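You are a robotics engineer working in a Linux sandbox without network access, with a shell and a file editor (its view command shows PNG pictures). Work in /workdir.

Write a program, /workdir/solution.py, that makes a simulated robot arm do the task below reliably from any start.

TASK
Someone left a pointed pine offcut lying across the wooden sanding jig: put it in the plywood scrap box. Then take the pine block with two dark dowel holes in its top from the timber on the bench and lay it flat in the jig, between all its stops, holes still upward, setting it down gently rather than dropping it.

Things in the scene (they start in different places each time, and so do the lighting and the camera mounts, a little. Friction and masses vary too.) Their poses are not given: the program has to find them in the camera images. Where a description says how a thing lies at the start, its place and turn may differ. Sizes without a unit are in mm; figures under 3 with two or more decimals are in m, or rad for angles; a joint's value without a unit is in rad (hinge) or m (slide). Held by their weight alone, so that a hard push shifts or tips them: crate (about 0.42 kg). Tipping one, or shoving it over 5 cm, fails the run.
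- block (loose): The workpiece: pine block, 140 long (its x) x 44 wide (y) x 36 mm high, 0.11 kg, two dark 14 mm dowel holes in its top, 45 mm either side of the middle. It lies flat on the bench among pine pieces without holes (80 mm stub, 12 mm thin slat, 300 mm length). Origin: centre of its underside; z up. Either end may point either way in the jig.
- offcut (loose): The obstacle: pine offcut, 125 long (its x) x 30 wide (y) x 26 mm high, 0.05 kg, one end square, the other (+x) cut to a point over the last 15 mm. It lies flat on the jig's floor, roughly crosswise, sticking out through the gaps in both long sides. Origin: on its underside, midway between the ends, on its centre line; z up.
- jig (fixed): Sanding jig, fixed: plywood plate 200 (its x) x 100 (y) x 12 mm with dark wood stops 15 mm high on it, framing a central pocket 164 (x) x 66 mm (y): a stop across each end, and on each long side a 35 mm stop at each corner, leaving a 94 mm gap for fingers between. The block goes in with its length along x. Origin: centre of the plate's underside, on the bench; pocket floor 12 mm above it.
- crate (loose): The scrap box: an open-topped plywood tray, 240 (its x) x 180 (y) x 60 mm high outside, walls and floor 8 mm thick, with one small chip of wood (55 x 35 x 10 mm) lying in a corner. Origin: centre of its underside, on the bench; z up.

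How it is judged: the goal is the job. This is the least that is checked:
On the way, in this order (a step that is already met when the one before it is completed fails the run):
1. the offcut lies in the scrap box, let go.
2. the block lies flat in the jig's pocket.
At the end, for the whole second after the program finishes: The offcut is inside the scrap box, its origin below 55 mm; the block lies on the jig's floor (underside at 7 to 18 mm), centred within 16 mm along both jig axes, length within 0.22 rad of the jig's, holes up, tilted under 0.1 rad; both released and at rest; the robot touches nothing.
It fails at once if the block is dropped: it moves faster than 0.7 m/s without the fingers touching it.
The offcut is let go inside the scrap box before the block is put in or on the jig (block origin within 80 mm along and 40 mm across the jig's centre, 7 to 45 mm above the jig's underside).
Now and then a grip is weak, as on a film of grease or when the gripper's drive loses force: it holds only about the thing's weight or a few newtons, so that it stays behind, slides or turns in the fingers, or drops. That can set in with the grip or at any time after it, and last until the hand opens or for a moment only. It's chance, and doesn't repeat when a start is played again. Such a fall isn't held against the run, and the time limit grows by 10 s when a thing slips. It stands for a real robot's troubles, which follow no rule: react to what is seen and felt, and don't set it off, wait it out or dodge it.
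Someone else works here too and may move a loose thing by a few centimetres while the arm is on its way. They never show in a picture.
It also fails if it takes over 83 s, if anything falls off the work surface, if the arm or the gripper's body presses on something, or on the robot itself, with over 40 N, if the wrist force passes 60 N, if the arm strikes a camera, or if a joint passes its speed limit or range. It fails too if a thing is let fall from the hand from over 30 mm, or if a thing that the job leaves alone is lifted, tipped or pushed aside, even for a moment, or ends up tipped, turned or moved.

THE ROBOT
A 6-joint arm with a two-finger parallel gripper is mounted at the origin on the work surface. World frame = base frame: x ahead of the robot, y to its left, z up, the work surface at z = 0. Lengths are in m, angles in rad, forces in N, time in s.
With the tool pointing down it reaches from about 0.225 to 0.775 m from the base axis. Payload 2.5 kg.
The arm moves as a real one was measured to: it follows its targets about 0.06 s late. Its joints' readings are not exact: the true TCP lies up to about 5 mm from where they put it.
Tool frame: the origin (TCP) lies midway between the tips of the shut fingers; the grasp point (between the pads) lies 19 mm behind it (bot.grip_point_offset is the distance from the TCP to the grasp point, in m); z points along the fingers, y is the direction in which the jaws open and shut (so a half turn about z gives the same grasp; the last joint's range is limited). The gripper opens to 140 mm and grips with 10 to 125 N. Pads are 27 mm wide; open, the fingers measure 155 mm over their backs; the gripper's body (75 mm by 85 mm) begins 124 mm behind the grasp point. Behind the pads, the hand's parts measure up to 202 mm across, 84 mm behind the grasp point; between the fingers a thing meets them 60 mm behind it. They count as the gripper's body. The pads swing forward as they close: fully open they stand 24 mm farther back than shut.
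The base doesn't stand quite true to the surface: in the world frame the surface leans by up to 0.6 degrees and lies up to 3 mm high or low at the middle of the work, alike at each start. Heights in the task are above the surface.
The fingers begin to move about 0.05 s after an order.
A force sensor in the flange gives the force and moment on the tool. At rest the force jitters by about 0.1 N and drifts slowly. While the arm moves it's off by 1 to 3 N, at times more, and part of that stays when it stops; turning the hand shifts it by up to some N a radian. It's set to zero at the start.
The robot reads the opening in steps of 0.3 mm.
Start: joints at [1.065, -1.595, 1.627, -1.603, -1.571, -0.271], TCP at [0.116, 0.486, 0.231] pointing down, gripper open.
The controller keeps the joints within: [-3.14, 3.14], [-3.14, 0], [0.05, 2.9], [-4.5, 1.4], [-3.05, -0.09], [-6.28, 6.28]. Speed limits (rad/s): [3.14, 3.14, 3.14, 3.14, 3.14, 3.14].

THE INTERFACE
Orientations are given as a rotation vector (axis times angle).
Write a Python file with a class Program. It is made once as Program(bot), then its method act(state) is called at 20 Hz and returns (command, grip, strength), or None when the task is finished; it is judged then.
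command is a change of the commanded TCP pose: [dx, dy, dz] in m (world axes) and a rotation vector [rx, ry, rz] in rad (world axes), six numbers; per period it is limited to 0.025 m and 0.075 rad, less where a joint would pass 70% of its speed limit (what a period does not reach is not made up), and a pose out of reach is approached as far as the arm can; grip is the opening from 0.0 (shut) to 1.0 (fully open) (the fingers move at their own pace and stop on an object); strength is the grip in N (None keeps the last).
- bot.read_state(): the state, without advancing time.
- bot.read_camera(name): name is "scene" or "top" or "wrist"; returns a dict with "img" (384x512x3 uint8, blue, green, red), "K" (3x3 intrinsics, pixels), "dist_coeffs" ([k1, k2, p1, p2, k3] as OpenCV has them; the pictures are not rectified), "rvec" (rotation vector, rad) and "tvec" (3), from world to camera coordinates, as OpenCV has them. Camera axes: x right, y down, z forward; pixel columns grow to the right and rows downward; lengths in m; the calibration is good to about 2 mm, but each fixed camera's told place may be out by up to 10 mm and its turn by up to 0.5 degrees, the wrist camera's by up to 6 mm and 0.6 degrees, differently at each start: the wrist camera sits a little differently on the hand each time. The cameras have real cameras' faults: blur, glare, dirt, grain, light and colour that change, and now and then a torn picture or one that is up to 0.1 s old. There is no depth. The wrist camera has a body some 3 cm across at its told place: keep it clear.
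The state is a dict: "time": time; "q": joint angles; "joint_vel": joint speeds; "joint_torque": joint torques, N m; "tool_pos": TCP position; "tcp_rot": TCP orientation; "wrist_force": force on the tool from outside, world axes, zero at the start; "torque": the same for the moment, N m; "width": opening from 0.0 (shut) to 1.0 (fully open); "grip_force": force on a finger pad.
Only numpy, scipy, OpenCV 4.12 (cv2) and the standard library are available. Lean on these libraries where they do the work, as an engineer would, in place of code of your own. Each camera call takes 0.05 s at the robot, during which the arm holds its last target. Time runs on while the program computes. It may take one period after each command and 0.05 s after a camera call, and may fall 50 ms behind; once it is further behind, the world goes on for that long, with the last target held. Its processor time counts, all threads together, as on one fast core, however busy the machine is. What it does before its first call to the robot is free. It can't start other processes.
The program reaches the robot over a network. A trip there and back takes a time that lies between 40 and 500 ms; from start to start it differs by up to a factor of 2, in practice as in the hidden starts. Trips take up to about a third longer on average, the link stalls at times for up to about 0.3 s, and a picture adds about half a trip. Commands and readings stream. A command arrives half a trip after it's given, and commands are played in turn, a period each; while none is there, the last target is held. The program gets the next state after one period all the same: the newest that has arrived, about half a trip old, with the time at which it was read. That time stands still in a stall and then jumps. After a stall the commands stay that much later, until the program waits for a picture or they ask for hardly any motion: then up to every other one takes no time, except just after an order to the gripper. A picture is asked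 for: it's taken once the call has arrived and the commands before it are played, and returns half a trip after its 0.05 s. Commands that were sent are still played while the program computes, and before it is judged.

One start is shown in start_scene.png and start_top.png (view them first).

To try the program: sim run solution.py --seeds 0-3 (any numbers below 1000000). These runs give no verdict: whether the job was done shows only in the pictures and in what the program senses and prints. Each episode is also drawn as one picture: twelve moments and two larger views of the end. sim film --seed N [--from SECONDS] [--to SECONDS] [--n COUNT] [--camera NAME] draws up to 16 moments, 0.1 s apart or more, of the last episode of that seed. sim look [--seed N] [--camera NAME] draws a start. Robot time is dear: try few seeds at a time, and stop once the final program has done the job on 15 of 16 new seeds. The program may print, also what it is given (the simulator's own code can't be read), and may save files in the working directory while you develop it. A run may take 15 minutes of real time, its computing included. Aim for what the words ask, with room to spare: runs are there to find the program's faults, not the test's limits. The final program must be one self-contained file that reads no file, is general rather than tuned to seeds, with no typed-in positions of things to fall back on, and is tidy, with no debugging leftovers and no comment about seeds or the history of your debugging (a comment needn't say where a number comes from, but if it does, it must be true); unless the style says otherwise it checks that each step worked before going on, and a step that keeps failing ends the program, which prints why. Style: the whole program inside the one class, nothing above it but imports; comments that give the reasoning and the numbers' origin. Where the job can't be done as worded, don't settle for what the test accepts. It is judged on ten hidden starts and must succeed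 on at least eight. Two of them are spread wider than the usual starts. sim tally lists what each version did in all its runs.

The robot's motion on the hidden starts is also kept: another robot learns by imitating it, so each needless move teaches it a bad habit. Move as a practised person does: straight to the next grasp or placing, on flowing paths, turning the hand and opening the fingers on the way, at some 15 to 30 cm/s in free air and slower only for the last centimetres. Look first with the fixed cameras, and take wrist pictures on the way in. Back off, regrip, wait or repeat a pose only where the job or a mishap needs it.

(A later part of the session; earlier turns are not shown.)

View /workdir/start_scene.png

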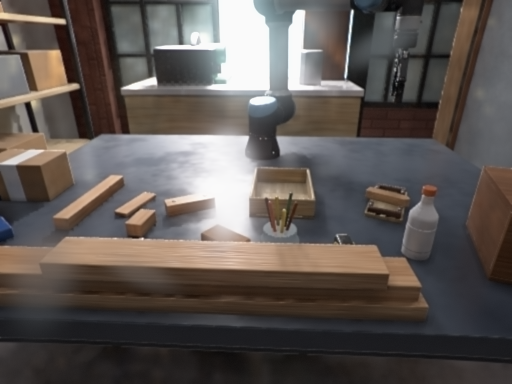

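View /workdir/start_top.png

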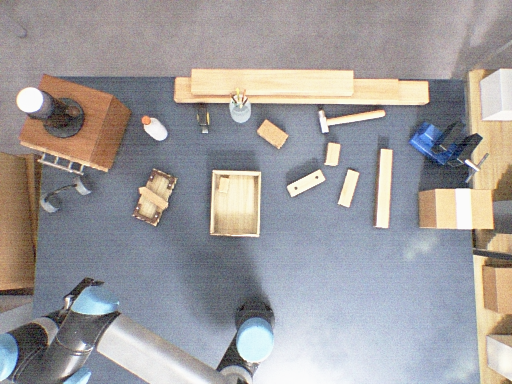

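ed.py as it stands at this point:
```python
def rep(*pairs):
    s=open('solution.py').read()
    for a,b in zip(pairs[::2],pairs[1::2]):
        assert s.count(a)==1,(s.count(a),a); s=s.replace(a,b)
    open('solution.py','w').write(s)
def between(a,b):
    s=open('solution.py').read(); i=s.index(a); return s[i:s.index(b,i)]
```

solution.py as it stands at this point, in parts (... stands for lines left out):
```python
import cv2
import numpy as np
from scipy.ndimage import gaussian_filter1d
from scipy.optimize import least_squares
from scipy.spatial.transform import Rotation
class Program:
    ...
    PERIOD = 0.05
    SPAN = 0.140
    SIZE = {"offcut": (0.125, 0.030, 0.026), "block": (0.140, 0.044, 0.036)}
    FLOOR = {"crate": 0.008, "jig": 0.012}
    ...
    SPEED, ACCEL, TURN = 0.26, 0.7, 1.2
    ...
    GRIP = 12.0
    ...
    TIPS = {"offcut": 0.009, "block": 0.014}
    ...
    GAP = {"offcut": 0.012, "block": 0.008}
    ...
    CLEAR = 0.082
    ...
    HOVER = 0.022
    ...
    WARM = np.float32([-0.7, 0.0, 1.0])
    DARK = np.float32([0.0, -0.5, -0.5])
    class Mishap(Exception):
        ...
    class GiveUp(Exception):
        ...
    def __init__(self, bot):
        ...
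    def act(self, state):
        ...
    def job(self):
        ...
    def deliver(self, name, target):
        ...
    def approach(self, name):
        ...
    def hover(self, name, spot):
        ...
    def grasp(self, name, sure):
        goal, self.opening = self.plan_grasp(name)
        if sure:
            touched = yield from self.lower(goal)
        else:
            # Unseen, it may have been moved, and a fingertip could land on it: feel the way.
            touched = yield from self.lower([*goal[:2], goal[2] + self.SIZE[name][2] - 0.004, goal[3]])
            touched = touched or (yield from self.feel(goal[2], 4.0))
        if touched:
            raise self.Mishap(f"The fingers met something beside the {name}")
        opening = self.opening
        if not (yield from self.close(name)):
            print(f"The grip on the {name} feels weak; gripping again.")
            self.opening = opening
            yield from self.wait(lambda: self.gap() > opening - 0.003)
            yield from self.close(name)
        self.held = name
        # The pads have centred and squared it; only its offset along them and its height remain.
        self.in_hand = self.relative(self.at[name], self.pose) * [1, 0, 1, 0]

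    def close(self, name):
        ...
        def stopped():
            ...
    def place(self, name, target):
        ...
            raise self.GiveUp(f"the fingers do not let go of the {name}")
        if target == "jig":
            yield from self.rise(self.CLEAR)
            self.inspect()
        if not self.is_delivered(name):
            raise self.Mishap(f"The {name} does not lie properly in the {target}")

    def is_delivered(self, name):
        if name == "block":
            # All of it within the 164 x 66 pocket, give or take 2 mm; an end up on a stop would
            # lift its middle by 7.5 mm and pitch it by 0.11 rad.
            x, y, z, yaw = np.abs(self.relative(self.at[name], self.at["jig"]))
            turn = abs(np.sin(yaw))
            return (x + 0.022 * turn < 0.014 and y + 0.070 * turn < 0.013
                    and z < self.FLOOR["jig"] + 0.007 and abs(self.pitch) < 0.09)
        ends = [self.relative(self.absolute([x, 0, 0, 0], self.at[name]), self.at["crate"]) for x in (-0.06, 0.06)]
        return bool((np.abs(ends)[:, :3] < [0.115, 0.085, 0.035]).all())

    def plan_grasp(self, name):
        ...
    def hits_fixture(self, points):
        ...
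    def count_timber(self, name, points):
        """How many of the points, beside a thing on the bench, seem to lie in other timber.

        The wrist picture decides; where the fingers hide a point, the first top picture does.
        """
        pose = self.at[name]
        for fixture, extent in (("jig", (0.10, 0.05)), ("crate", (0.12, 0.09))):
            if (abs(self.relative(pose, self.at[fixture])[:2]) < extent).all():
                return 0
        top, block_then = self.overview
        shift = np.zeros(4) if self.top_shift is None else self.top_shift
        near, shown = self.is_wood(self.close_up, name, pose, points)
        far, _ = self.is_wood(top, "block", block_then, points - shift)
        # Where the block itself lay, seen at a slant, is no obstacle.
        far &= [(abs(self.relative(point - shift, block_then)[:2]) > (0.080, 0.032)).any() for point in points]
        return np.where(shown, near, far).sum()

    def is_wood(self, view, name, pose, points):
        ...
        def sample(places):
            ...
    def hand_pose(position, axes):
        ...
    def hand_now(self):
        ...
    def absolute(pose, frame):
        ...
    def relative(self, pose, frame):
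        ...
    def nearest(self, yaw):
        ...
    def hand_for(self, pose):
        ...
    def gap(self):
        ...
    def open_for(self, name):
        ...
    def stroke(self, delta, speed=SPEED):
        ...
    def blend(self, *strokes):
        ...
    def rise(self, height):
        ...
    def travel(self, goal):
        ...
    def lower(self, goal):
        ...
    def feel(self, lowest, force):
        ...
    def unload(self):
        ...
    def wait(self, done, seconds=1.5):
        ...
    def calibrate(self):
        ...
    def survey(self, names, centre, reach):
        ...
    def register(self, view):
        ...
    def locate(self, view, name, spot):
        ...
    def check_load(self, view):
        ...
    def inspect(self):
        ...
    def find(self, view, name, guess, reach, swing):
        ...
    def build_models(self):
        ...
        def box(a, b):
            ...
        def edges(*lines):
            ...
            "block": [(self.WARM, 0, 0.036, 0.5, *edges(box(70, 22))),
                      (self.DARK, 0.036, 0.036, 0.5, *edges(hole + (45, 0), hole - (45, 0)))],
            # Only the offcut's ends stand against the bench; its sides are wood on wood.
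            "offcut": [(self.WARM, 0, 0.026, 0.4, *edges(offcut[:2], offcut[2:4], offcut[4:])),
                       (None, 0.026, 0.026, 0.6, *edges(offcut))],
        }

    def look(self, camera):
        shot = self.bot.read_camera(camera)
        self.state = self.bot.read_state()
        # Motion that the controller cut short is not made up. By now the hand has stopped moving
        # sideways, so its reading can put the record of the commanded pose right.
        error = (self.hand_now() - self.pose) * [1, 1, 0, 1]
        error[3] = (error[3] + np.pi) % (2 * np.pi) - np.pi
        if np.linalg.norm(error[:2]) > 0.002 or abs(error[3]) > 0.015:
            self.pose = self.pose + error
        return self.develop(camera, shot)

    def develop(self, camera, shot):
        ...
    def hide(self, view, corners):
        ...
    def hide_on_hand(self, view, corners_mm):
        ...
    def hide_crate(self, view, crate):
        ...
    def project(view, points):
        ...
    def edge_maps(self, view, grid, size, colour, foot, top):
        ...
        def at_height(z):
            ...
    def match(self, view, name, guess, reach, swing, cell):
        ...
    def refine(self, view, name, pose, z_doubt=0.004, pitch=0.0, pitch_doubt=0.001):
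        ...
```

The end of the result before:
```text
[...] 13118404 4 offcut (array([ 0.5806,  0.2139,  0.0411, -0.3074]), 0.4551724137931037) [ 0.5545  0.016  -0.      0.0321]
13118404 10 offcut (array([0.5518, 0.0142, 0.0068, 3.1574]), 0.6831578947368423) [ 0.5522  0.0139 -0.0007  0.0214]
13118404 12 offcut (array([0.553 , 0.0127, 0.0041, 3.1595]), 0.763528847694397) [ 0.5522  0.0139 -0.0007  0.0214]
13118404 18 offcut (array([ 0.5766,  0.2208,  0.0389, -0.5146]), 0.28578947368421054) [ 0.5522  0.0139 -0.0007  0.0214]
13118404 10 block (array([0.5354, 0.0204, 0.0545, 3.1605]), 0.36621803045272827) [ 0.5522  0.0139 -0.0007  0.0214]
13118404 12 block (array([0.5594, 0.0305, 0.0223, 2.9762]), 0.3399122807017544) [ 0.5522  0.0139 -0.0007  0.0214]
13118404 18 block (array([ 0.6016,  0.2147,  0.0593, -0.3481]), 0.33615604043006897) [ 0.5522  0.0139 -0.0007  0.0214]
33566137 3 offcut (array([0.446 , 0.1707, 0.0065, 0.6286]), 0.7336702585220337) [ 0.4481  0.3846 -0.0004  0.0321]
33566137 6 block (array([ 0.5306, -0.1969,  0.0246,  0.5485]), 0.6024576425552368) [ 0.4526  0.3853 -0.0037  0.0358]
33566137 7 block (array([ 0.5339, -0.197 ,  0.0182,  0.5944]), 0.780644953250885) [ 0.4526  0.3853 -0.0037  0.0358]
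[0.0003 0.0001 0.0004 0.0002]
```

```bash
cd /workdir; python3 - <<'E'
from ed import *
rep('''        if sure:
''','''        if sure and not self.is_over(goal, "crate"):
''','''            # Unseen, it may have been moved, and a fingertip could land on it: feel the way.
''','''            # A fingertip could land on a thing that was moved unseen, or on scrap: feel the way.
''',
between('        for fixture, extent in','        top, block_then'),'''        if self.is_over(pose, "jig") or self.is_over(pose, "crate"):
            return 0
''',
'''    def is_delivered(self''','''    def is_over(self, pose, fixture):
        half = {"jig": (0.100, 0.050), "crate": (0.120, 0.090)}[fixture]
        return (abs(self.relative(pose, self.at[fixture])[:2]) < half).all()

    def is_delivered(self''',
'''    def look(self, camera):
        shot''','''    def look(self, camera):
        """Take a picture; the hand is at rest, or just coming to rest, whenever this is called."""
        shot''')
E
cat solution.py; awk 'length>120' solution.py
```

```bash
cd /workdir; sed -i 's/(24,29)/(20,23)/' inj_tail.py; (cat solution.py dbg_tail.py; echo "FAULT='drop'"; cat inj_tail.py) > inj_drop.py; sim run inj_drop.py --seeds 20-22 | grep -v -e printed: | sed 's/(forces.*limit)//'
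```

```text
import cv2
import numpy as np
from scipy.ndimage import gaussian_filter1d
from scipy.optimize import least_squares
from scipy.spatial.transform import Rotation


class Program:
    """Put the offcut in the scrap box, then lay the holed block in the jig.

    The top camera finds everything to a centimetre or two. Just short of each grasp or placing,
    a wrist picture gives the rest, and shows whether something was moved or has slipped.
    Things are recognised by their outlines, since glare can wash out all colour.

    A pose is (x, y, z, yaw) in m and rad; the hand always points down and grips across a
    thing's length. The job is one generator that yields a change of pose per period.
    """

    # From the descriptions of the robot and the things.
    PERIOD = 0.05
    SPAN = 0.140
    SIZE = {"offcut": (0.125, 0.030, 0.026), "block": (0.140, 0.044, 0.036)}
    FLOOR = {"crate": 0.008, "jig": 0.012}

    # Free-air pace: m/s, m/s^2, and rad/s of yaw (under the 1.5 that a command may ask for).
    SPEED, ACCEL, TURN = 0.26, 0.7, 1.2
    # Some ten times the block's weight, yet a thing that meets an obstacle slides in the pads
    # before the wrist is overloaded.
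    GRIP = 12.0
    # Fingertips above the underside of the thing gripped; beside the block they pass over the slat.
    TIPS = {"offcut": 0.009, "block": 0.014}
    # Room beside each open pad: little at the block, which lies among other timber.
    GAP = {"offcut": 0.012, "block": 0.008}
    # Whatever hangs lowest travels 22 mm above the crate's rim, the highest thing on the way.
    CLEAR = 0.082
    # Wrist pictures are taken with the fingertips this far above the thing to be gripped.
    HOVER = 0.022

    # Weights of blue, green, red. WARM sets wood off from the blue-grey bench and hardly sees
    # shadows; DARK sets the stops and the dowel holes off from pale wood.
    WARM = np.float32([-0.7, 0.0, 1.0])
    DARK = np.float32([0.0, -0.5, -0.5])

    class Mishap(Exception):
        """A step went wrong, but may be tried again."""

    class GiveUp(Exception):
        """The job cannot be finished."""

    def __init__(self, bot):
        cv2.setNumThreads(1)
        self.bot = bot
        self.models = self.build_models()
        self.pose = None              # as commanded
        self.opening = self.SPAN
        self.held = None
        self.in_hand = np.zeros(4)    # the held thing's pose relative to the hand
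        self.pitch = 0.0              # of the thing last let go or dropped
        self.free_force = 0.0         # the vertical force reading before a descent
        self.at = {}                  # where each thing is believed to be
        self.astray = False           # the thing being moved may lie anywhere, and askew
        self.overview = None          # the first top picture, and the block's pose in it
        self.close_up = None          # the last wrist picture before a grasp
        self.top_shift = None         # the top camera's error, once the wrist camera has shown it
        self.mount = None             # the wrist camera's told pose on the hand
        self.eye_shift = np.zeros(3)  # and its true place relative to that, in the tool frame
        self.steps = self.job()

    def act(self, state):
        self.state = state
        if self.pose is None:
            self.pose = self.home = self.hand_now()
        step = next(self.steps, None)
        if step is None:
            return None
        self.pose = self.pose + step
        return [*step[:3], 0.0, 0.0, step[3]], self.opening / self.SPAN, self.GRIP

    # ------------------------------------------------------------------ the job

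    def job(self):
        try:
            self.calibrate()
            # All of the bench ahead that the arm can reach; the offcut lies roughly across the jig.
            view = self.survey(("jig", "crate", "block"), (0.5, 0.0), (0.3, 0.58))
            across = self.at["jig"] + [0, 0, self.FLOOR["jig"], np.pi / 2]
            self.at["offcut"], _ = self.match(view, "offcut", across, 0.036, 0.7, 0.003)
            self.overview = view, self.at["block"]
            yield from self.deliver("offcut", "crate")
            yield from self.deliver("block", "jig")
            print("Done: the offcut is in the scrap box and the block lies in the jig.")
        except self.GiveUp as why:
            print(f"Stopped: {why}.")

    def deliver(self, name, target):
        self.astray = False
        for _ in range(5):
            try:
                sure = yield from self.approach(name)
                if self.astray and sure and self.is_delivered(name):
                    return
                yield from self.grasp(name, sure)
                yield from self.place(name, target)
                return
            except self.Mishap as why:
                print(f"{why}; trying again.")
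                self.held, self.astray = None, True
                self.opening = self.open_for(name)
        yield from self.rise(self.CLEAR)
        raise self.GiveUp(f"five tries did not get the {name} into the {target}")

    def approach(self, name):
        """Bring the open hand over a thing and locate it; False if it could not be seen there."""
        self.opening = self.open_for(name)
        spot, misses = self.at[name], 0
        yield from self.hover(name, spot)
        for _ in range(6):
            self.close_up = self.look("wrist")
            if name == "offcut" and self.top_shift is None and not self.astray:
                self.register(self.close_up)
                spot = self.at[name]
            pose, fit = self.locate(self.close_up, name, spot)
            aside = np.linalg.norm((pose - self.pose)[:2])
            if (fit > 0.55 and aside < 0.025) or (fit > 0.7 and not self.astray):
                self.at[name] = pose
                return True
            # A faint outline will do if it lies just where the top camera put it.
            if misses and not self.astray and fit > 0.2 and np.linalg.norm((pose - self.at[name])[:2]) < 0.008:
                return True
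            if fit > 0.4 and aside > 0.025:
                # Off to one side it is partly behind the fingers: look from above it.
                spot = pose
                yield from self.hover(name, spot)
                continue
            misses += 1
            if misses == 2 and self.astray:
                if name == "offcut" and self.is_delivered(name):
                    print("The offcut does not show, but it left the fingers well inside the crate's walls.")
                    return True
                # The arm hides this part of the bench from the top camera, but not from its start.
                yield from self.travel(self.home)
                self.survey((name,), self.at[name][:2], 0.2)
                spot = self.at[name]
                yield from self.hover(name, spot)
            elif misses == 3 and not self.astray:
                return False
        raise self.GiveUp(f"the wrist camera does not show the {name} lying flat and right way up")

    def hover(self, name, spot):
        height = spot[2] + self.SIZE[name][2] + self.HOVER
        yield from self.travel([*spot[:2], max(height, self.CLEAR) if self.astray else height, self.nearest(spot[3])])

    def grasp(self, name, sure):
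        goal, self.opening = self.plan_grasp(name)
        if sure and not self.is_over(goal, "crate"):
            touched = yield from self.lower(goal)
        else:
            # A fingertip could land on a thing that was moved unseen, or on scrap: feel the way.
            touched = yield from self.lower([*goal[:2], goal[2] + self.SIZE[name][2] - 0.004, goal[3]])
            touched = touched or (yield from self.feel(goal[2], 4.0))
        if touched:
            raise self.Mishap(f"The fingers met something beside the {name}")
        opening = self.opening
        if not (yield from self.close(name)):
            print(f"The grip on the {name} feels weak; gripping again.")
            self.opening = opening
            yield from self.wait(lambda: self.gap() > opening - 0.003)
            yield from self.close(name)
        self.held = name
        # The pads have centred and squared it; only its offset along them and its height remain.
        self.in_hand = self.relative(self.at[name], self.pose) * [1, 0, 1, 0]

    def close(self, name):
        """Close the fingers on a thing; False if they hold it with too little force."""
        start, self.opening = self.gap(), 0.0
        gaps = {}  # by time of reading, so that a stalled link does not pass for stopped fingers

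        def stopped():
            gaps[self.state["time"]] = self.gap()
            latest = list(gaps.values())[-4:]
            return self.state["grip_force"] > 0.7 * self.GRIP or (np.ptp(latest) < 0.0005 and latest[0] < start - 0.002)

        yield from self.wait(stopped)
        # The offcut may have rolled onto its side, which makes it 4 mm narrower.
        if abs(self.gap() - self.SIZE[name][1]) > 0.007:
            raise self.Mishap(f"The fingers missed the {name}")
        return self.state["grip_force"] > 0.7 * self.GRIP

    def place(self, name, target):
        # Stop with the load above the crate's rim, or 20 mm above the jig's 27 mm stops.
        over = self.at[target] + [0, 0, self.CLEAR if target == "crate" else 0.047, 0]
        yield from self.travel(self.hand_for(over))
        view = self.look("wrist")
        pitch, doubt = self.check_load(view)
        # The crate is loose and may have been moved. The load hides much of the jig, so only a
        # very good fit may overrule where the jig was seen before.
        reach, swing = (0.07, 0.5) if target == "crate" else (0.02, 0.1)
        pose, fit = self.find(view, target, self.at[target], reach, swing)
        if fit > (0.55 if np.linalg.norm((pose - self.at[target])[:2]) < 0.005 else 0.7):
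            self.at[target] = pose
        else:
            doubt += 0.005

        # Down briskly until the load's lowest corner is nearly there, then by feel. A load that
        # has turned in the pads is pressed a little harder, which turns it level again.
        goal = self.hand_for(self.at[target] + [0, 0, self.FLOOR[target], 0])
        droop = self.SIZE[name][0] / 2 * abs(np.sin(pitch))
        touched = yield from self.lower(goal + [0, 0, droop + doubt, 0])
        # Should the touch go unfelt, the search ends before the fingertips land.
        lowest = max(goal[2] - doubt - 0.003, self.at[target][2] + self.FLOOR[target] + 0.003)
        if not touched:
            yield from self.feel(lowest, 9.0 if pitch else 4.0)
        self.at[name], self.pitch = self.absolute(self.in_hand, self.pose), 0.0
        short = self.pose[2] - goal[2]
        if short > 0.02:
            yield from self.rise(self.CLEAR - self.in_hand[2])
            raise self.GiveUp(f"something is in the {name}'s way in the {target}")

        self.held, self.opening = None, self.open_for(name)
        if not (yield from self.wait(lambda: self.gap() > self.opening - self.GAP[name])):
            raise self.GiveUp(f"the fingers do not let go of the {name}")
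        if target == "jig":
            yield from self.rise(self.CLEAR)
            self.inspect()
        if not self.is_delivered(name):
            raise self.Mishap(f"The {name} does not lie properly in the {target}")

    def is_over(self, pose, fixture):
        half = {"jig": (0.100, 0.050), "crate": (0.120, 0.090)}[fixture]
        return (abs(self.relative(pose, self.at[fixture])[:2]) < half).all()

    def is_delivered(self, name):
        if name == "block":
            # All of it within the 164 x 66 pocket, give or take 2 mm; an end up on a stop would
            # lift its middle by 7.5 mm and pitch it by 0.11 rad.
            x, y, z, yaw = np.abs(self.relative(self.at[name], self.at["jig"]))
            turn = abs(np.sin(yaw))
            return (x + 0.022 * turn < 0.014 and y + 0.070 * turn < 0.013
                    and z < self.FLOOR["jig"] + 0.007 and abs(self.pitch) < 0.09)
        ends = [self.relative(self.absolute([x, 0, 0, 0], self.at[name]), self.at["crate"]) for x in (-0.06, 0.06)]
        return bool((np.abs(ends)[:, :3] < [0.115, 0.085, 0.035]).all())

    def plan_grasp(self, name):
        """The hand's pose and opening: as near the thing's middle as leaves room for the fingers."""
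        x, y, z, yaw = self.at[name]
        slides = sorted(np.arange(-0.03, 0.031, 0.005), key=abs)
        full, tight = self.open_for(name), self.SIZE[name][1] + 0.009
        # As a last resort, grip by the top with the fingertips 3 mm above the jig's stops.
        tips = z + self.TIPS[name]
        options = []
        for height in (tips, max(tips, min(self.at["jig"][2] + 0.030, tips + 0.009))):
            for slide in slides:
                goal = self.absolute([slide, 0, 0, 0], [x, y, height, self.nearest(yaw)])
                for opening in (full, tight):
                    # Each pad's footprint (27 x 7.5 mm) with 2 mm to spare.
                    pads = np.array([self.absolute([a, side * (opening / 2 + b), 0, 0], goal)
                                     for a in np.linspace(-0.0155, 0.0155, 7)
                                     for b in (0, 0.005, 0.0095) for side in (-1, 1)])
                    if not self.hits_fixture(pads):
                        options.append((self.count_timber(name, pads), goal, opening))
                        if options[-1][0] < 2:
                            return goal, opening
        if not options:
            raise self.GiveUp(f"there is no room for the fingers beside the {name}")
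        return min(options, key=lambda option: option[0])[1:]

    def hits_fixture(self, points):
        """Whether any of the points lies in the jig's stops or plate, or in the crate's walls."""
        x, y, z, _ = np.abs([self.relative(point, self.at["jig"]) for point in points]).T
        stop = (x < 0.094) & (y < 0.045) & (z < 0.029) & ((x > 0.082) | ((x > 0.047) & (y > 0.033)))
        plate = (x < 0.100) & (y < 0.050) & (z < 0.015)
        x, y, z, _ = np.abs([self.relative(point, self.at["crate"]) for point in points]).T
        wall = (x < 0.120) & (y < 0.090) & (z < 0.063) & ((x > 0.112) | (y > 0.082))
        return (stop | plate | wall).any()

    def count_timber(self, name, points):
        """How many of the points, beside a thing on the bench, seem to lie in other timber.

        The wrist picture decides; where the fingers hide a point, the first top picture does.
        """
        pose = self.at[name]
        if self.is_over(pose, "jig") or self.is_over(pose, "crate"):
            return 0
        top, block_then = self.overview
        shift = np.zeros(4) if self.top_shift is None else self.top_shift
        near, shown = self.is_wood(self.close_up, name, pose, points)
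        far, _ = self.is_wood(top, "block", block_then, points - shift)
        # Where the block itself lay, seen at a slant, is no obstacle.
        far &= [(abs(self.relative(point - shift, block_then)[:2]) > (0.080, 0.032)).any() for point in points]
< truncated lines 290-499 >
...e score + 0.15)

    def check_load(self, view):
        """Measure how the load sits in the pads, then mask it: (pitch, doubt about its height)."""
        expected = self.absolute(self.in_hand, view["hand"])
        pose, pitch, fit = self.refine(view, self.held, expected)
        seen = fit > 0.6 and np.abs(pose - expected)[:3].max() < 0.006
        # It may have slid or turned. The block's holes show how; the offcut, wood against the
        # crate's wood, gives no sure sign and is set down by feel from higher up instead.
        if not seen and self.held == "block":
            starts = [self.match(view, "block", expected - [0, 0, slide, 0], (0.03, 0.002), 0.0, 0.002)[0]
                      for slide in (0, 0.012)]
            pose, pitch, fit = max((self.refine(view, "block", start, 0.006, tilt, 0.1)
                                    for start in starts for tilt in (-0.4, -0.2, 0, 0.2, 0.4)), key=lambda found: found[2])
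            seen = fit > 0.65
        if seen:
            self.in_hand = self.relative(pose, view["hand"]) * [1, 1, 1, 0]
        length, width, height = 1000 * np.array(self.SIZE[self.held])
        x, _, z, _ = 1000 * self.in_hand
        self.hide_on_hand(view, [(x + a * (length / 2 + 3), b * (width / 2 + 2), -z - c * height)
                                 for a in (-1, 1) for b in (-1, 1) for c in (0, 1)])
        return (pitch if abs(pitch) > 0.04 else 0.0, 0.003) if seen else (0.0, 0.012)

    def inspect(self):
        """See where the block lies after letting go. If glare hides it, it is where it was felt to land."""
        for _ in range(2):
            view = self.look("wrist")
            pose, _ = self.match(view, "block", self.at["block"], 0.04, 0.5, 0.002)
            pose, pitch, fit = self.refine(view, "block", pose, 0.006, pitch_doubt=0.1)
            if fit > 0.55:
                self.at["block"], self.pitch = pose, pitch
                if self.is_delivered("block"):
                    return
        if fit <= 0.55:
            print("The block does not show clearly after letting go.")

    def find(self, view, name, guess, reach, swing):
        pose, _ = self.match(view, name, guess, reach, swing, 0.002)
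        pose, _, fit = self.refine(view, name, pose)
        return pose, fit

    # ------------------------------------------------------------------ seeing

    def build_models(self):
        """Each thing as layers (colour, foot, top, weight, points, normals).

        A layer is the outline of an upright prism, as complex x + iy in the thing's frame.
        Its normals point inward, where `colour` is higher; None stands for any change of colour.
        """
        def box(a, b):
            return [(a, -b), (a, b), (-a, b), (-a, -b), (a, -b)]

        def edges(*lines):
            points, normals = [], []
            for line in lines:
                corners = np.asarray(line) @ [0.001, 0.001j]
                for a, b in zip(corners[:-1], corners[1:]):
                    n = int(np.ceil(abs(b - a) / 0.004))
                    points += list(a + (b - a) * (np.arange(n) + 0.5) / n)
                    normals += [1j * (b - a) / abs(b - a)] * n
            return np.array(points), np.array(normals)

        turn = np.linspace(0, 2 * np.pi, 17)
        hole = 7 * np.column_stack([np.cos(turn), np.sin(turn)])
        # The stops' thickness (12 mm) and their bright screw heads are read off the pictures.
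        stops = np.array([(47, 45), (47, 33), (82, 33), (82, -33), (47, -33), (47, -45), (94, -45), (94, 45), (47, 45)])
        screws = [hole[::-2] / 2 + (x, y) for x in (-64.5, 64.5) for y in (-39, 39)]
        offcut = [(62.5, 0), (47.5, 15), (-62.5, 15), (-62.5, -15), (47.5, -15), (62.5, 0)]
        return {
            "crate": [(self.WARM, 0, 0.060, 1.0, *edges(box(120, 90)))],
            "jig": [(self.WARM, 0, 0.012, 0.4, *edges(box(100, 50))),
                    (self.DARK, 0.012, 0.027, 0.45, *edges(stops, -stops)),
                    (self.DARK, 0.028, 0.028, 0.15, *edges(*screws))],
            "block": [(self.WARM, 0, 0.036, 0.5, *edges(box(70, 22))),
                      (self.DARK, 0.036, 0.036, 0.5, *edges(hole + (45, 0), hole - (45, 0)))],
            # Only the offcut's ends stand against the bench; its sides are wood on wood.
            "offcut": [(self.WARM, 0, 0.026, 0.4, *edges(offcut[:2], offcut[2:4], offcut[4:])),
                       (None, 0.026, 0.026, 0.6, *edges(offcut))],
        }

    def look(self, camera):
        """Take a picture; the hand is at rest, or just coming to rest, whenever this is called."""
        shot = self.bot.read_camera(camera)
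        self.state = self.bot.read_state()
        # Motion that the controller cut short is not made up. By now the hand has stopped moving
        # sideways, so its reading can put the record of the commanded pose right.
        error = (self.hand_now() - self.pose) * [1, 1, 0, 1]
        error[3] = (error[3] + np.pi) % (2 * np.pi) - np.pi
        if np.linalg.norm(error[:2]) > 0.002 or abs(error[3]) > 0.015:
            self.pose = self.pose + error
        return self.develop(camera, shot)

    def develop(self, camera, shot):
        """An undistorted picture, its projection, and a mask of the pixels the hand leaves free."""
        R = Rotation.from_rotvec(shot["rvec"]).as_matrix()
        img = cv2.GaussianBlur(np.float32(shot["img"]), (0, 0), 0.7)
        view = {"img": cv2.undistort(img, shot["K"], shot["dist_coeffs"]), "KR": shot["K"] @ R,
                "eye": -R.T @ shot["tvec"], "free": np.ones(img.shape[:2], np.float32)}
        if camera == "wrist":
            if self.mount is None:
                tool = Rotation.from_rotvec(self.state["tcp_rot"]).as_matrix()
                self.mount = R @ tool, (view["eye"] - self.state["tool_pos"]) @ tool
            # The hand's pose at the very moment of the picture follows from the camera's.
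            view["tool"] = R.T @ self.mount[0]
            view["hand"] = self.hand_pose(view["eye"] - view["tool"] @ self.mount[1], view["tool"])
            view["eye"] += view["tool"] @ self.eye_shift
            # Pad, links and palm in the tool frame (mm), sized to cover them in the pictures.
            w = 500 * self.gap()
            back = 24 * (w / 70) ** 2.4
            pad = [(y, z - back) for y in (w - 0.5, w + 9) for z in (1, -65)]
            links = [(w - 1, -62 - back), (w + 13, -62 - back), (w + 27, -79 - back), (5, -165), (52, -160)]
            palm = [(0, -152), (0, -165), (50, -152)]
            for half, outline in ((15, pad), (19, links), (20, palm)):
                for side in (-1, 1):
                    self.hide_on_hand(view, [(x, side * y, z) for x in (-half, half) for y, z in outline])
        return view

    def hide(self, view, corners):
        """Mask the convex body with these corners."""
        cv2.fillConvexPoly(view["free"], cv2.convexHull(np.int32(self.project(view, corners).round())), 0)

    def hide_on_hand(self, view, corners_mm):
        self.hide(view, view["hand"][:3] + np.array(corners_mm) @ view["tool"].T / 1000)

    def hide_crate(self, view, crate):
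        """Mask the crate's walls with 4 mm to spare: their long pale edges pass for timber."""
        outer, inner = np.array([0.124, 0.094]), np.array([0.108, 0.078])
        corners = np.array([(1, 1), (-1, 1), (-1, -1), (1, -1), (1, 1)])
        for ends in zip(corners[:-1], corners[1:]):
            self.hide(view, np.array([self.absolute([*end * half, z, 0], crate)[:3]
                                      for end in ends for half in (outer, inner) for z in (0, 0.06)]))

    @staticmethod
    def project(view, points):
        rays = (points - view["eye"]) @ view["KR"].T
        return np.float32(rays[..., :2] / rays[..., 2:])

    def edge_maps(self, view, grid, size, colour, foot, top):
        """For each of 24 directions, a map of where the picture shows an edge with that normal.

        `grid` takes (column, row, 1) to x, y. Edges are scaled by the contrast around them, so
        dim, glaring and grainy pictures score alike.
        """
        def at_height(z):
            H = view["KR"] @ (np.vstack([grid, [0, 0, z]]) - np.outer(view["eye"], [0, 0, 1]))
            flat, free = (cv2.warpPerspective(a, H, size, flags=cv2.INTER_LINEAR | cv2.WARP_INVERSE_MAP)
                          for a in (img, view["free"]))
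            free = cv2.erode(free, np.ones((3, 3))) > 0.9
            flat = np.atleast_3d(cv2.GaussianBlur(flat, (0, 0), 0.8))
            dy, dx = np.gradient(flat, axis=(0, 1))
            power = (dx ** 2 + dy ** 2).sum(2)
            level = cv2.GaussianBlur(power, (0, 0), 1.5) + 4 * np.median(power[::4, ::4]) + 1
            if colour is None:
                # Doubling the angle makes an edge count whichever side is the brighter.
                pair, turn = 0.7 * np.array([dx ** 2 - dy ** 2, 2 * dx * dy]).sum(3) / level, 2
            else:
                pair, turn = 0.8 * np.array([dx, dy])[..., 0] / np.sqrt(level), 1
            maps = np.tensordot(np.stack([np.cos(turn * angles), np.sin(turn * angles)], 1), pair, 1)
            # Taking off half the strength leaves only edges within 60 degrees of the normal.
            return np.maximum(2 * maps - np.hypot(*pair), 0) * free

        angles = np.arange(24, dtype=np.float32) * np.float32(np.pi / 12)
        img = view["img"] if colour is None else view["img"] @ colour
        maps = at_height(top)
        if foot < top:
            # Where a side faces the camera, the outline is that side's lower edge.
            col, row = np.linalg.solve(grid[:, :2], view["eye"][:2] - grid[:, 2])
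            facing = (np.outer(np.cos(angles), np.arange(size[0]) - col).astype(np.float32)[:, None]
                      > np.outer(np.sin(angles), row - np.arange(size[1])).astype(np.float32)[:, :, None])
            np.copyto(maps, at_height(foot), where=facing)
        return maps

    def match(self, view, name, guess, reach, swing, cell):
        """Try every pose within `reach` and `swing` of the guess; return the best and its score."""
        layers = self.models[name]
        radius = max(abs(layer[4]).max() for layer in layers) / cell
        span = np.ceil(np.broadcast_to(reach, 2) / cell).astype(int)
        rim = int(radius) + 2
        axes = cell * Rotation.from_euler("z", guess[3]).as_matrix()[:2, :2]
        grid = np.column_stack([axes, guess[:2] - axes @ (span + rim)])
        yaws = np.linspace(-swing, swing, 2 * int(np.ceil(swing * radius / 2.5)) + 1)
        if name == "offcut":
            yaws = np.append(yaws, yaws + np.pi)  # its point may be at either end
        cols, rows = 2 * span + 1
        scores = np.zeros((len(yaws), rows, cols), np.float32)
        for colour, foot, top, weight, points, normals in layers:
            points, normals = points[::2], normals[::2]
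            maps = self.edge_maps(view, grid, (cols + 2 * rim, rows + 2 * rim), colour,
                                  guess[2] + foot, guess[2] + top) * (weight / len(points))
            for score, turn in zip(scores, np.exp(1j * yaws)):
                at = np.round(points * turn / cell) + rim * (1 + 1j)
                ways = np.round(np.angle(normals * turn) * 12 / np.pi).astype(int) % 24
                for way, row, col in zip(ways, at.imag.astype(int), at.real.astype(int)):
                    score += maps[way, row:row + rows, col:col + cols]
        k, row, col = np.unravel_index(scores.argmax(), scores.shape)
        pose = np.array([*grid @ [col + rim, row + rim, 1], guess[2], guess[3] + yaws[k]])
        return pose, float(scores.max())

    def refine(self, view, name, pose, z_doubt=0.004, pitch=0.0, pitch_doubt=0.001):
        """Pull the model's outline onto the nearest edges: (pose, pitch, share of it that fits).

        Height and pitch show as perspective; the doubts say how far they may be from those given.
        Blur and glare swell bright things, so a common swell is fitted too, lest it pass for height.
        """
        start = np.array([*pose, pitch, 0.0])
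        doubt = np.array([0.02, 0.02, z_doubt, 0.2, pitch_doubt, 0.001])
        now = start.copy()
        for reach in (0.006, 0.004, 0.003):
            offsets = np.linspace(-reach, reach, 25)
            R = Rotation.from_euler("ZY", now[3:5]).as_matrix()
            rows, gaps, weights = [], [], []
            for colour, foot, top, weight, points, normals in self.models[name]:
                inward = np.column_stack([normals.real, normals.imag, 0 * normals.real]) @ R.T
                arm = np.column_stack([points.real, points.imag, 0 * points.real + top]) @ R.T
                facing = ((now[:3] + arm - view["eye"]) * inward).sum(1) > 0
                arm -= np.outer(facing * (top - foot), R[:, 2])
                ray = now[:3] + arm - view["eye"]
                pixels = self.project(view, (now[:3] + arm)[:, None] + offsets[:, None] * inward[:, None])
                free = cv2.remap(view["free"], pixels[:, 8:17], None, cv2.INTER_NEAREST).min(1) > 0
                rise = np.gradient(cv2.remap(view["img"], pixels, None, cv2.INTER_CUBIC), offsets * 1000, axis=1)
                rise = np.linalg.norm(rise, axis=2) if colour is None else rise @ colour
                rise = gaussian_filter1d(rise, 0.0006 / (offsets[1] - offsets[0]), axis=1)
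                rise *= cv2.remap(view["free"], pixels, None, cv2.INTER_NEAREST)
                strength = rise.max(1)
                # A shift along the line of sight doesn't show, which ties height to the sideways gap.
                sense = inward - np.outer((inward * ray).sum(1) / (ray @ R[:, 2]), R[:, 2])
                moment = np.cross(arm, sense)
                swell = 0 if colour is None else -1 if colour is self.WARM else 1
                rows.append(np.column_stack([sense, moment[:, 2], moment @ R[:, 1], np.full(len(arm), swell)])[free])
                gaps.append(np.where(strength > 0.7, offsets[rise.argmax(1)], 1.0)[free] - swell * now[5])
                weights.append(np.full(free.sum(), weight / len(points)))
            rows, gaps, weights = map(np.concatenate, (rows, gaps, weights))
            if len(gaps) < 10:
                return pose, pitch, 0.0
            # Neighbouring points share their errors, so the outline counts as 30 measurements.
            scale, share = reach / 4, 30 * weights / weights.sum()
            fit = least_squares(lambda u: np.append(
                np.sqrt(share) * np.arctan((rows @ (u * doubt) - gaps) / scale) * scale / 0.0007,
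                u + (now - start) / doubt), np.zeros(6), method="lm", max_nfev=80)
            now += fit.x * doubt
        agree = abs(rows @ (fit.x * doubt) - gaps) < 0.001
        return now[:4], now[4], float(weights @ agree / weights.sum())
                                    for start in starts for tilt in (-0.4, -0.2, 0, 0.2, 0.4)), key=lambda found: found[2])
```

```text
seed 20: ran (23.15 s, 0.5 s of it while the program computed)
  peaks : {'wrist_N': 29.16, 'joint_speed': 0.44}; upsets: ['block was moved 26 mm at 12.5 s']
    data/r_1799222245002707587.pkl
    jig 0.58 crate 0.97 block 0.96
    3.1 2 jig [ 0.571  0.26  -0.003  0.019] d [ 2.8  1.5 -2.6] p0.00 s0.45 f0.84
    3.1 2 offcut [0.57  0.262 0.01  1.466] d [ 2.  -0.2  1.1] p0.00 s0.69 f0.84
    4.9 low grip 0.0 32.605999999999995
    The offcut slipped out of the fingers; trying again.
    6.1 3 offcut [ 0.471  0.191 -0.002 -0.229] d [-16.   66.7 -61.8] p0.01 s0.53 f0.99
    6.1 3 offcut [ 0.472  0.191 -0.001 -0.23 ] d [-15.8  66.6 -61. ] p0.00 s0.53 f0.99
    7.4 4 offcut [ 0.473  0.191 -0.001 -0.232] d [  1.    0.7 -60.5] p0.02 s0.51 f1.00
    7.4 4 offcut [ 0.473  0.191  0.    -0.232] d [  1.2   0.6 -59.8] p0.00 s0.51 f1.00
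    10.1 5 offcut [0.439 0.049 0.084 0.189] d [-3.5 -0.3  3.3] p0.00 s0.00 f0.81
    10.1 5 crate [ 0.441  0.051 -0.002  0.194] d [-2.   1.5  0.6] p0.00 s0.76 f1.00
      feel True -0.9 mm
    13.9 6 block [ 0.541 -0.36   0.001  1.321] d [-27.9  21.7   3.4] p0.00 s0.80 f1.00
    15.9 low grip 0.0 46.854
    The block slipped out of the fingers; trying again.
    17.1 7 block [ 0.574 -0.225 -0.016  1.157] d [ 25.  -30.1 -76.4] p-0.12 s0.28 f0.68
    17.3 8 block [ 0.574 -0.224 -0.016  1.156] d [ 25.3 -28.9 -75.6] p-0.12 s0.29 f0.69
    block 0.48
    block 0.48
    block 0.47
    Stopped: the top camera does not show the block lying flat and right way up.
seed 21: ran (24.57 s, 0.57 s of it while the program computed)
  peaks : {'wrist_N': 16.83, 'joint_speed': 0.32}
    data/r_1799222245405501607.pkl
    jig 0.57 crate 0.92 block 0.88
    3.8 2 jig [ 0.554 -0.073 -0.    -0.332] d [ -9.9 -13.4  -0.4] p0.00 s0.46 f0.79
    3.8 2 offcut [ 0.555 -0.08   0.01   1.533] d [-0.5 -0.4 -1.4] p0.00 s0.63 f0.73
    5.8 low grip 0.07977226632647216 30.413999999999998
    The offcut slipped out of the fingers; trying again.
    7.0 3 offcut [0.549 0.092 0.002 2.189] d [ 22.2  -9.6 -58.1] p-0.00 s0.52 f0.90
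    7.0 3 offcut [0.549 0.092 0.002 2.189] d [ 22.3  -9.7 -58.4] p-0.00 s0.52 f0.90
    10.1 4 offcut [0.493 0.334 0.079 2.977] d [ 1.3 -0.8 -2.6] p0.00 s0.00 f0.72
    10.1 4 crate [ 0.495  0.331 -0.001 -0.157] d [ 2.7 -3.4 -0.6] p-0.00 s0.61 f1.00
      feel True 4.0 mm
    15.0 5 block [ 0.337 -0.301 -0.001  0.201] d [ 1.3  4.7 -0.3] p0.00 s1.09 f1.00
    16.8 low grip 0.6140734814107418 44.38799999999999
    The block slipped out of the fingers; trying again.
    18.0 6 block [ 0.437 -0.2   -0.001  3.109] d [-18.4 -22.6 -60.5] p0.00 s0.47 f1.00
    18.0 6 block [ 0.437 -0.2   -0.     3.108] d [-18.6 -22.5 -60.5] p0.00 s0.47 f1.00
    18.8 7 block [ 0.436 -0.2   -0.     3.109] d [ -0.4   0.2 -60.3] p-0.01 s0.52 f1.00
    18.8 7 block [ 0.436 -0.2   -0.001  3.109] d [ -0.1   0.2 -60.8] p-0.00 s0.52 f1.00
    21.4 8 block [ 0.554 -0.074  0.047  2.81 ] d [ 0.3 -0.7  0.4] p-0.00 s0.00 f0.93
    21.4 8 jig [ 0.554 -0.073 -0.001 -0.33 ] d [-0.3  0.1 -0.2] p0.00 s0.41 f0.84
      feel True 3.4 mm
    23.3 9 block [ 0.554 -0.074  0.011  2.812] d [-0.  -0.2  0.2] p-0.00 s0.96 f0.83
    Done: the offcut is in the scrap box and the block lies in the jig.
seed 22: ran (15.12 s, 0.69 s of it while the program computed)
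  peaks : {'wrist_N': 2.01, 'joint_speed': 0.5}
    data/r_1799222244930831684.pkl
    jig 0.55 crate 0.96 block 0.93
    2.5 2 jig [ 0.458  0.309 -0.003  0.125] d [ 3.6 -1.  -2.7] p0.00 s0.42 f0.77
    2.5 2 offcut [0.458 0.31  0.01  1.668] d [ 1.  -1.4  0.9] p0.00 s0.76 f0.84
    4.4 low grip 0.76328219845891 30.413999999999998
    The offcut slipped out of the fingers; trying again.
    5.7 3 offcut [0.491 0.332 0.031 3.262] d [-10.7 124.  -29.4] p0.01 s0.53 f0.65
    5.7 3 offcut [0.491 0.332 0.031 3.264] d [-10.9 123.9 -29.3] p-0.00 s0.53 f0.63
    6.8 4 offcut [0.496 0.342 0.059 3.277] d [ 4.3 10.3 -1.2] p-0.02 s0.50 f0.71
    6.8 4 offcut [0.496 0.342 0.066 3.272] d [ 4.9 10.   5.7] p-0.00 s0.50 f0.74
    The fingers missed the offcut; trying again.
    8.4 5 offcut [0.494 0.347 0.033 3.27 ] d [ -2.6   4.5 -27.3] p-0.06 s0.69 f0.65
    The fingers missed the offcut; trying again.
    10.3 6 offcut [0.492 0.348 0.024 3.27 ] d [ -2.1   1.2 -36.2] p-0.11 s0.64 f0.78
    The fingers missed the offcut; trying again.
    12.1 7 offcut [0.492 0.348 0.024 3.255] d [  0.7   0.3 -35.6] p-0.07 s0.59 f0.75
    The fingers missed the offcut; trying again.
    Stopped: five tries did not get the offcut into the crate.
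seed 20 drawn, picture: /workdir/pics/film_40_20.png
seed 21 drawn, picture: /workdir/pics/film_40_21.png
seed 22 drawn, picture: /workdir/pics/film_40_22.png
3 run
```

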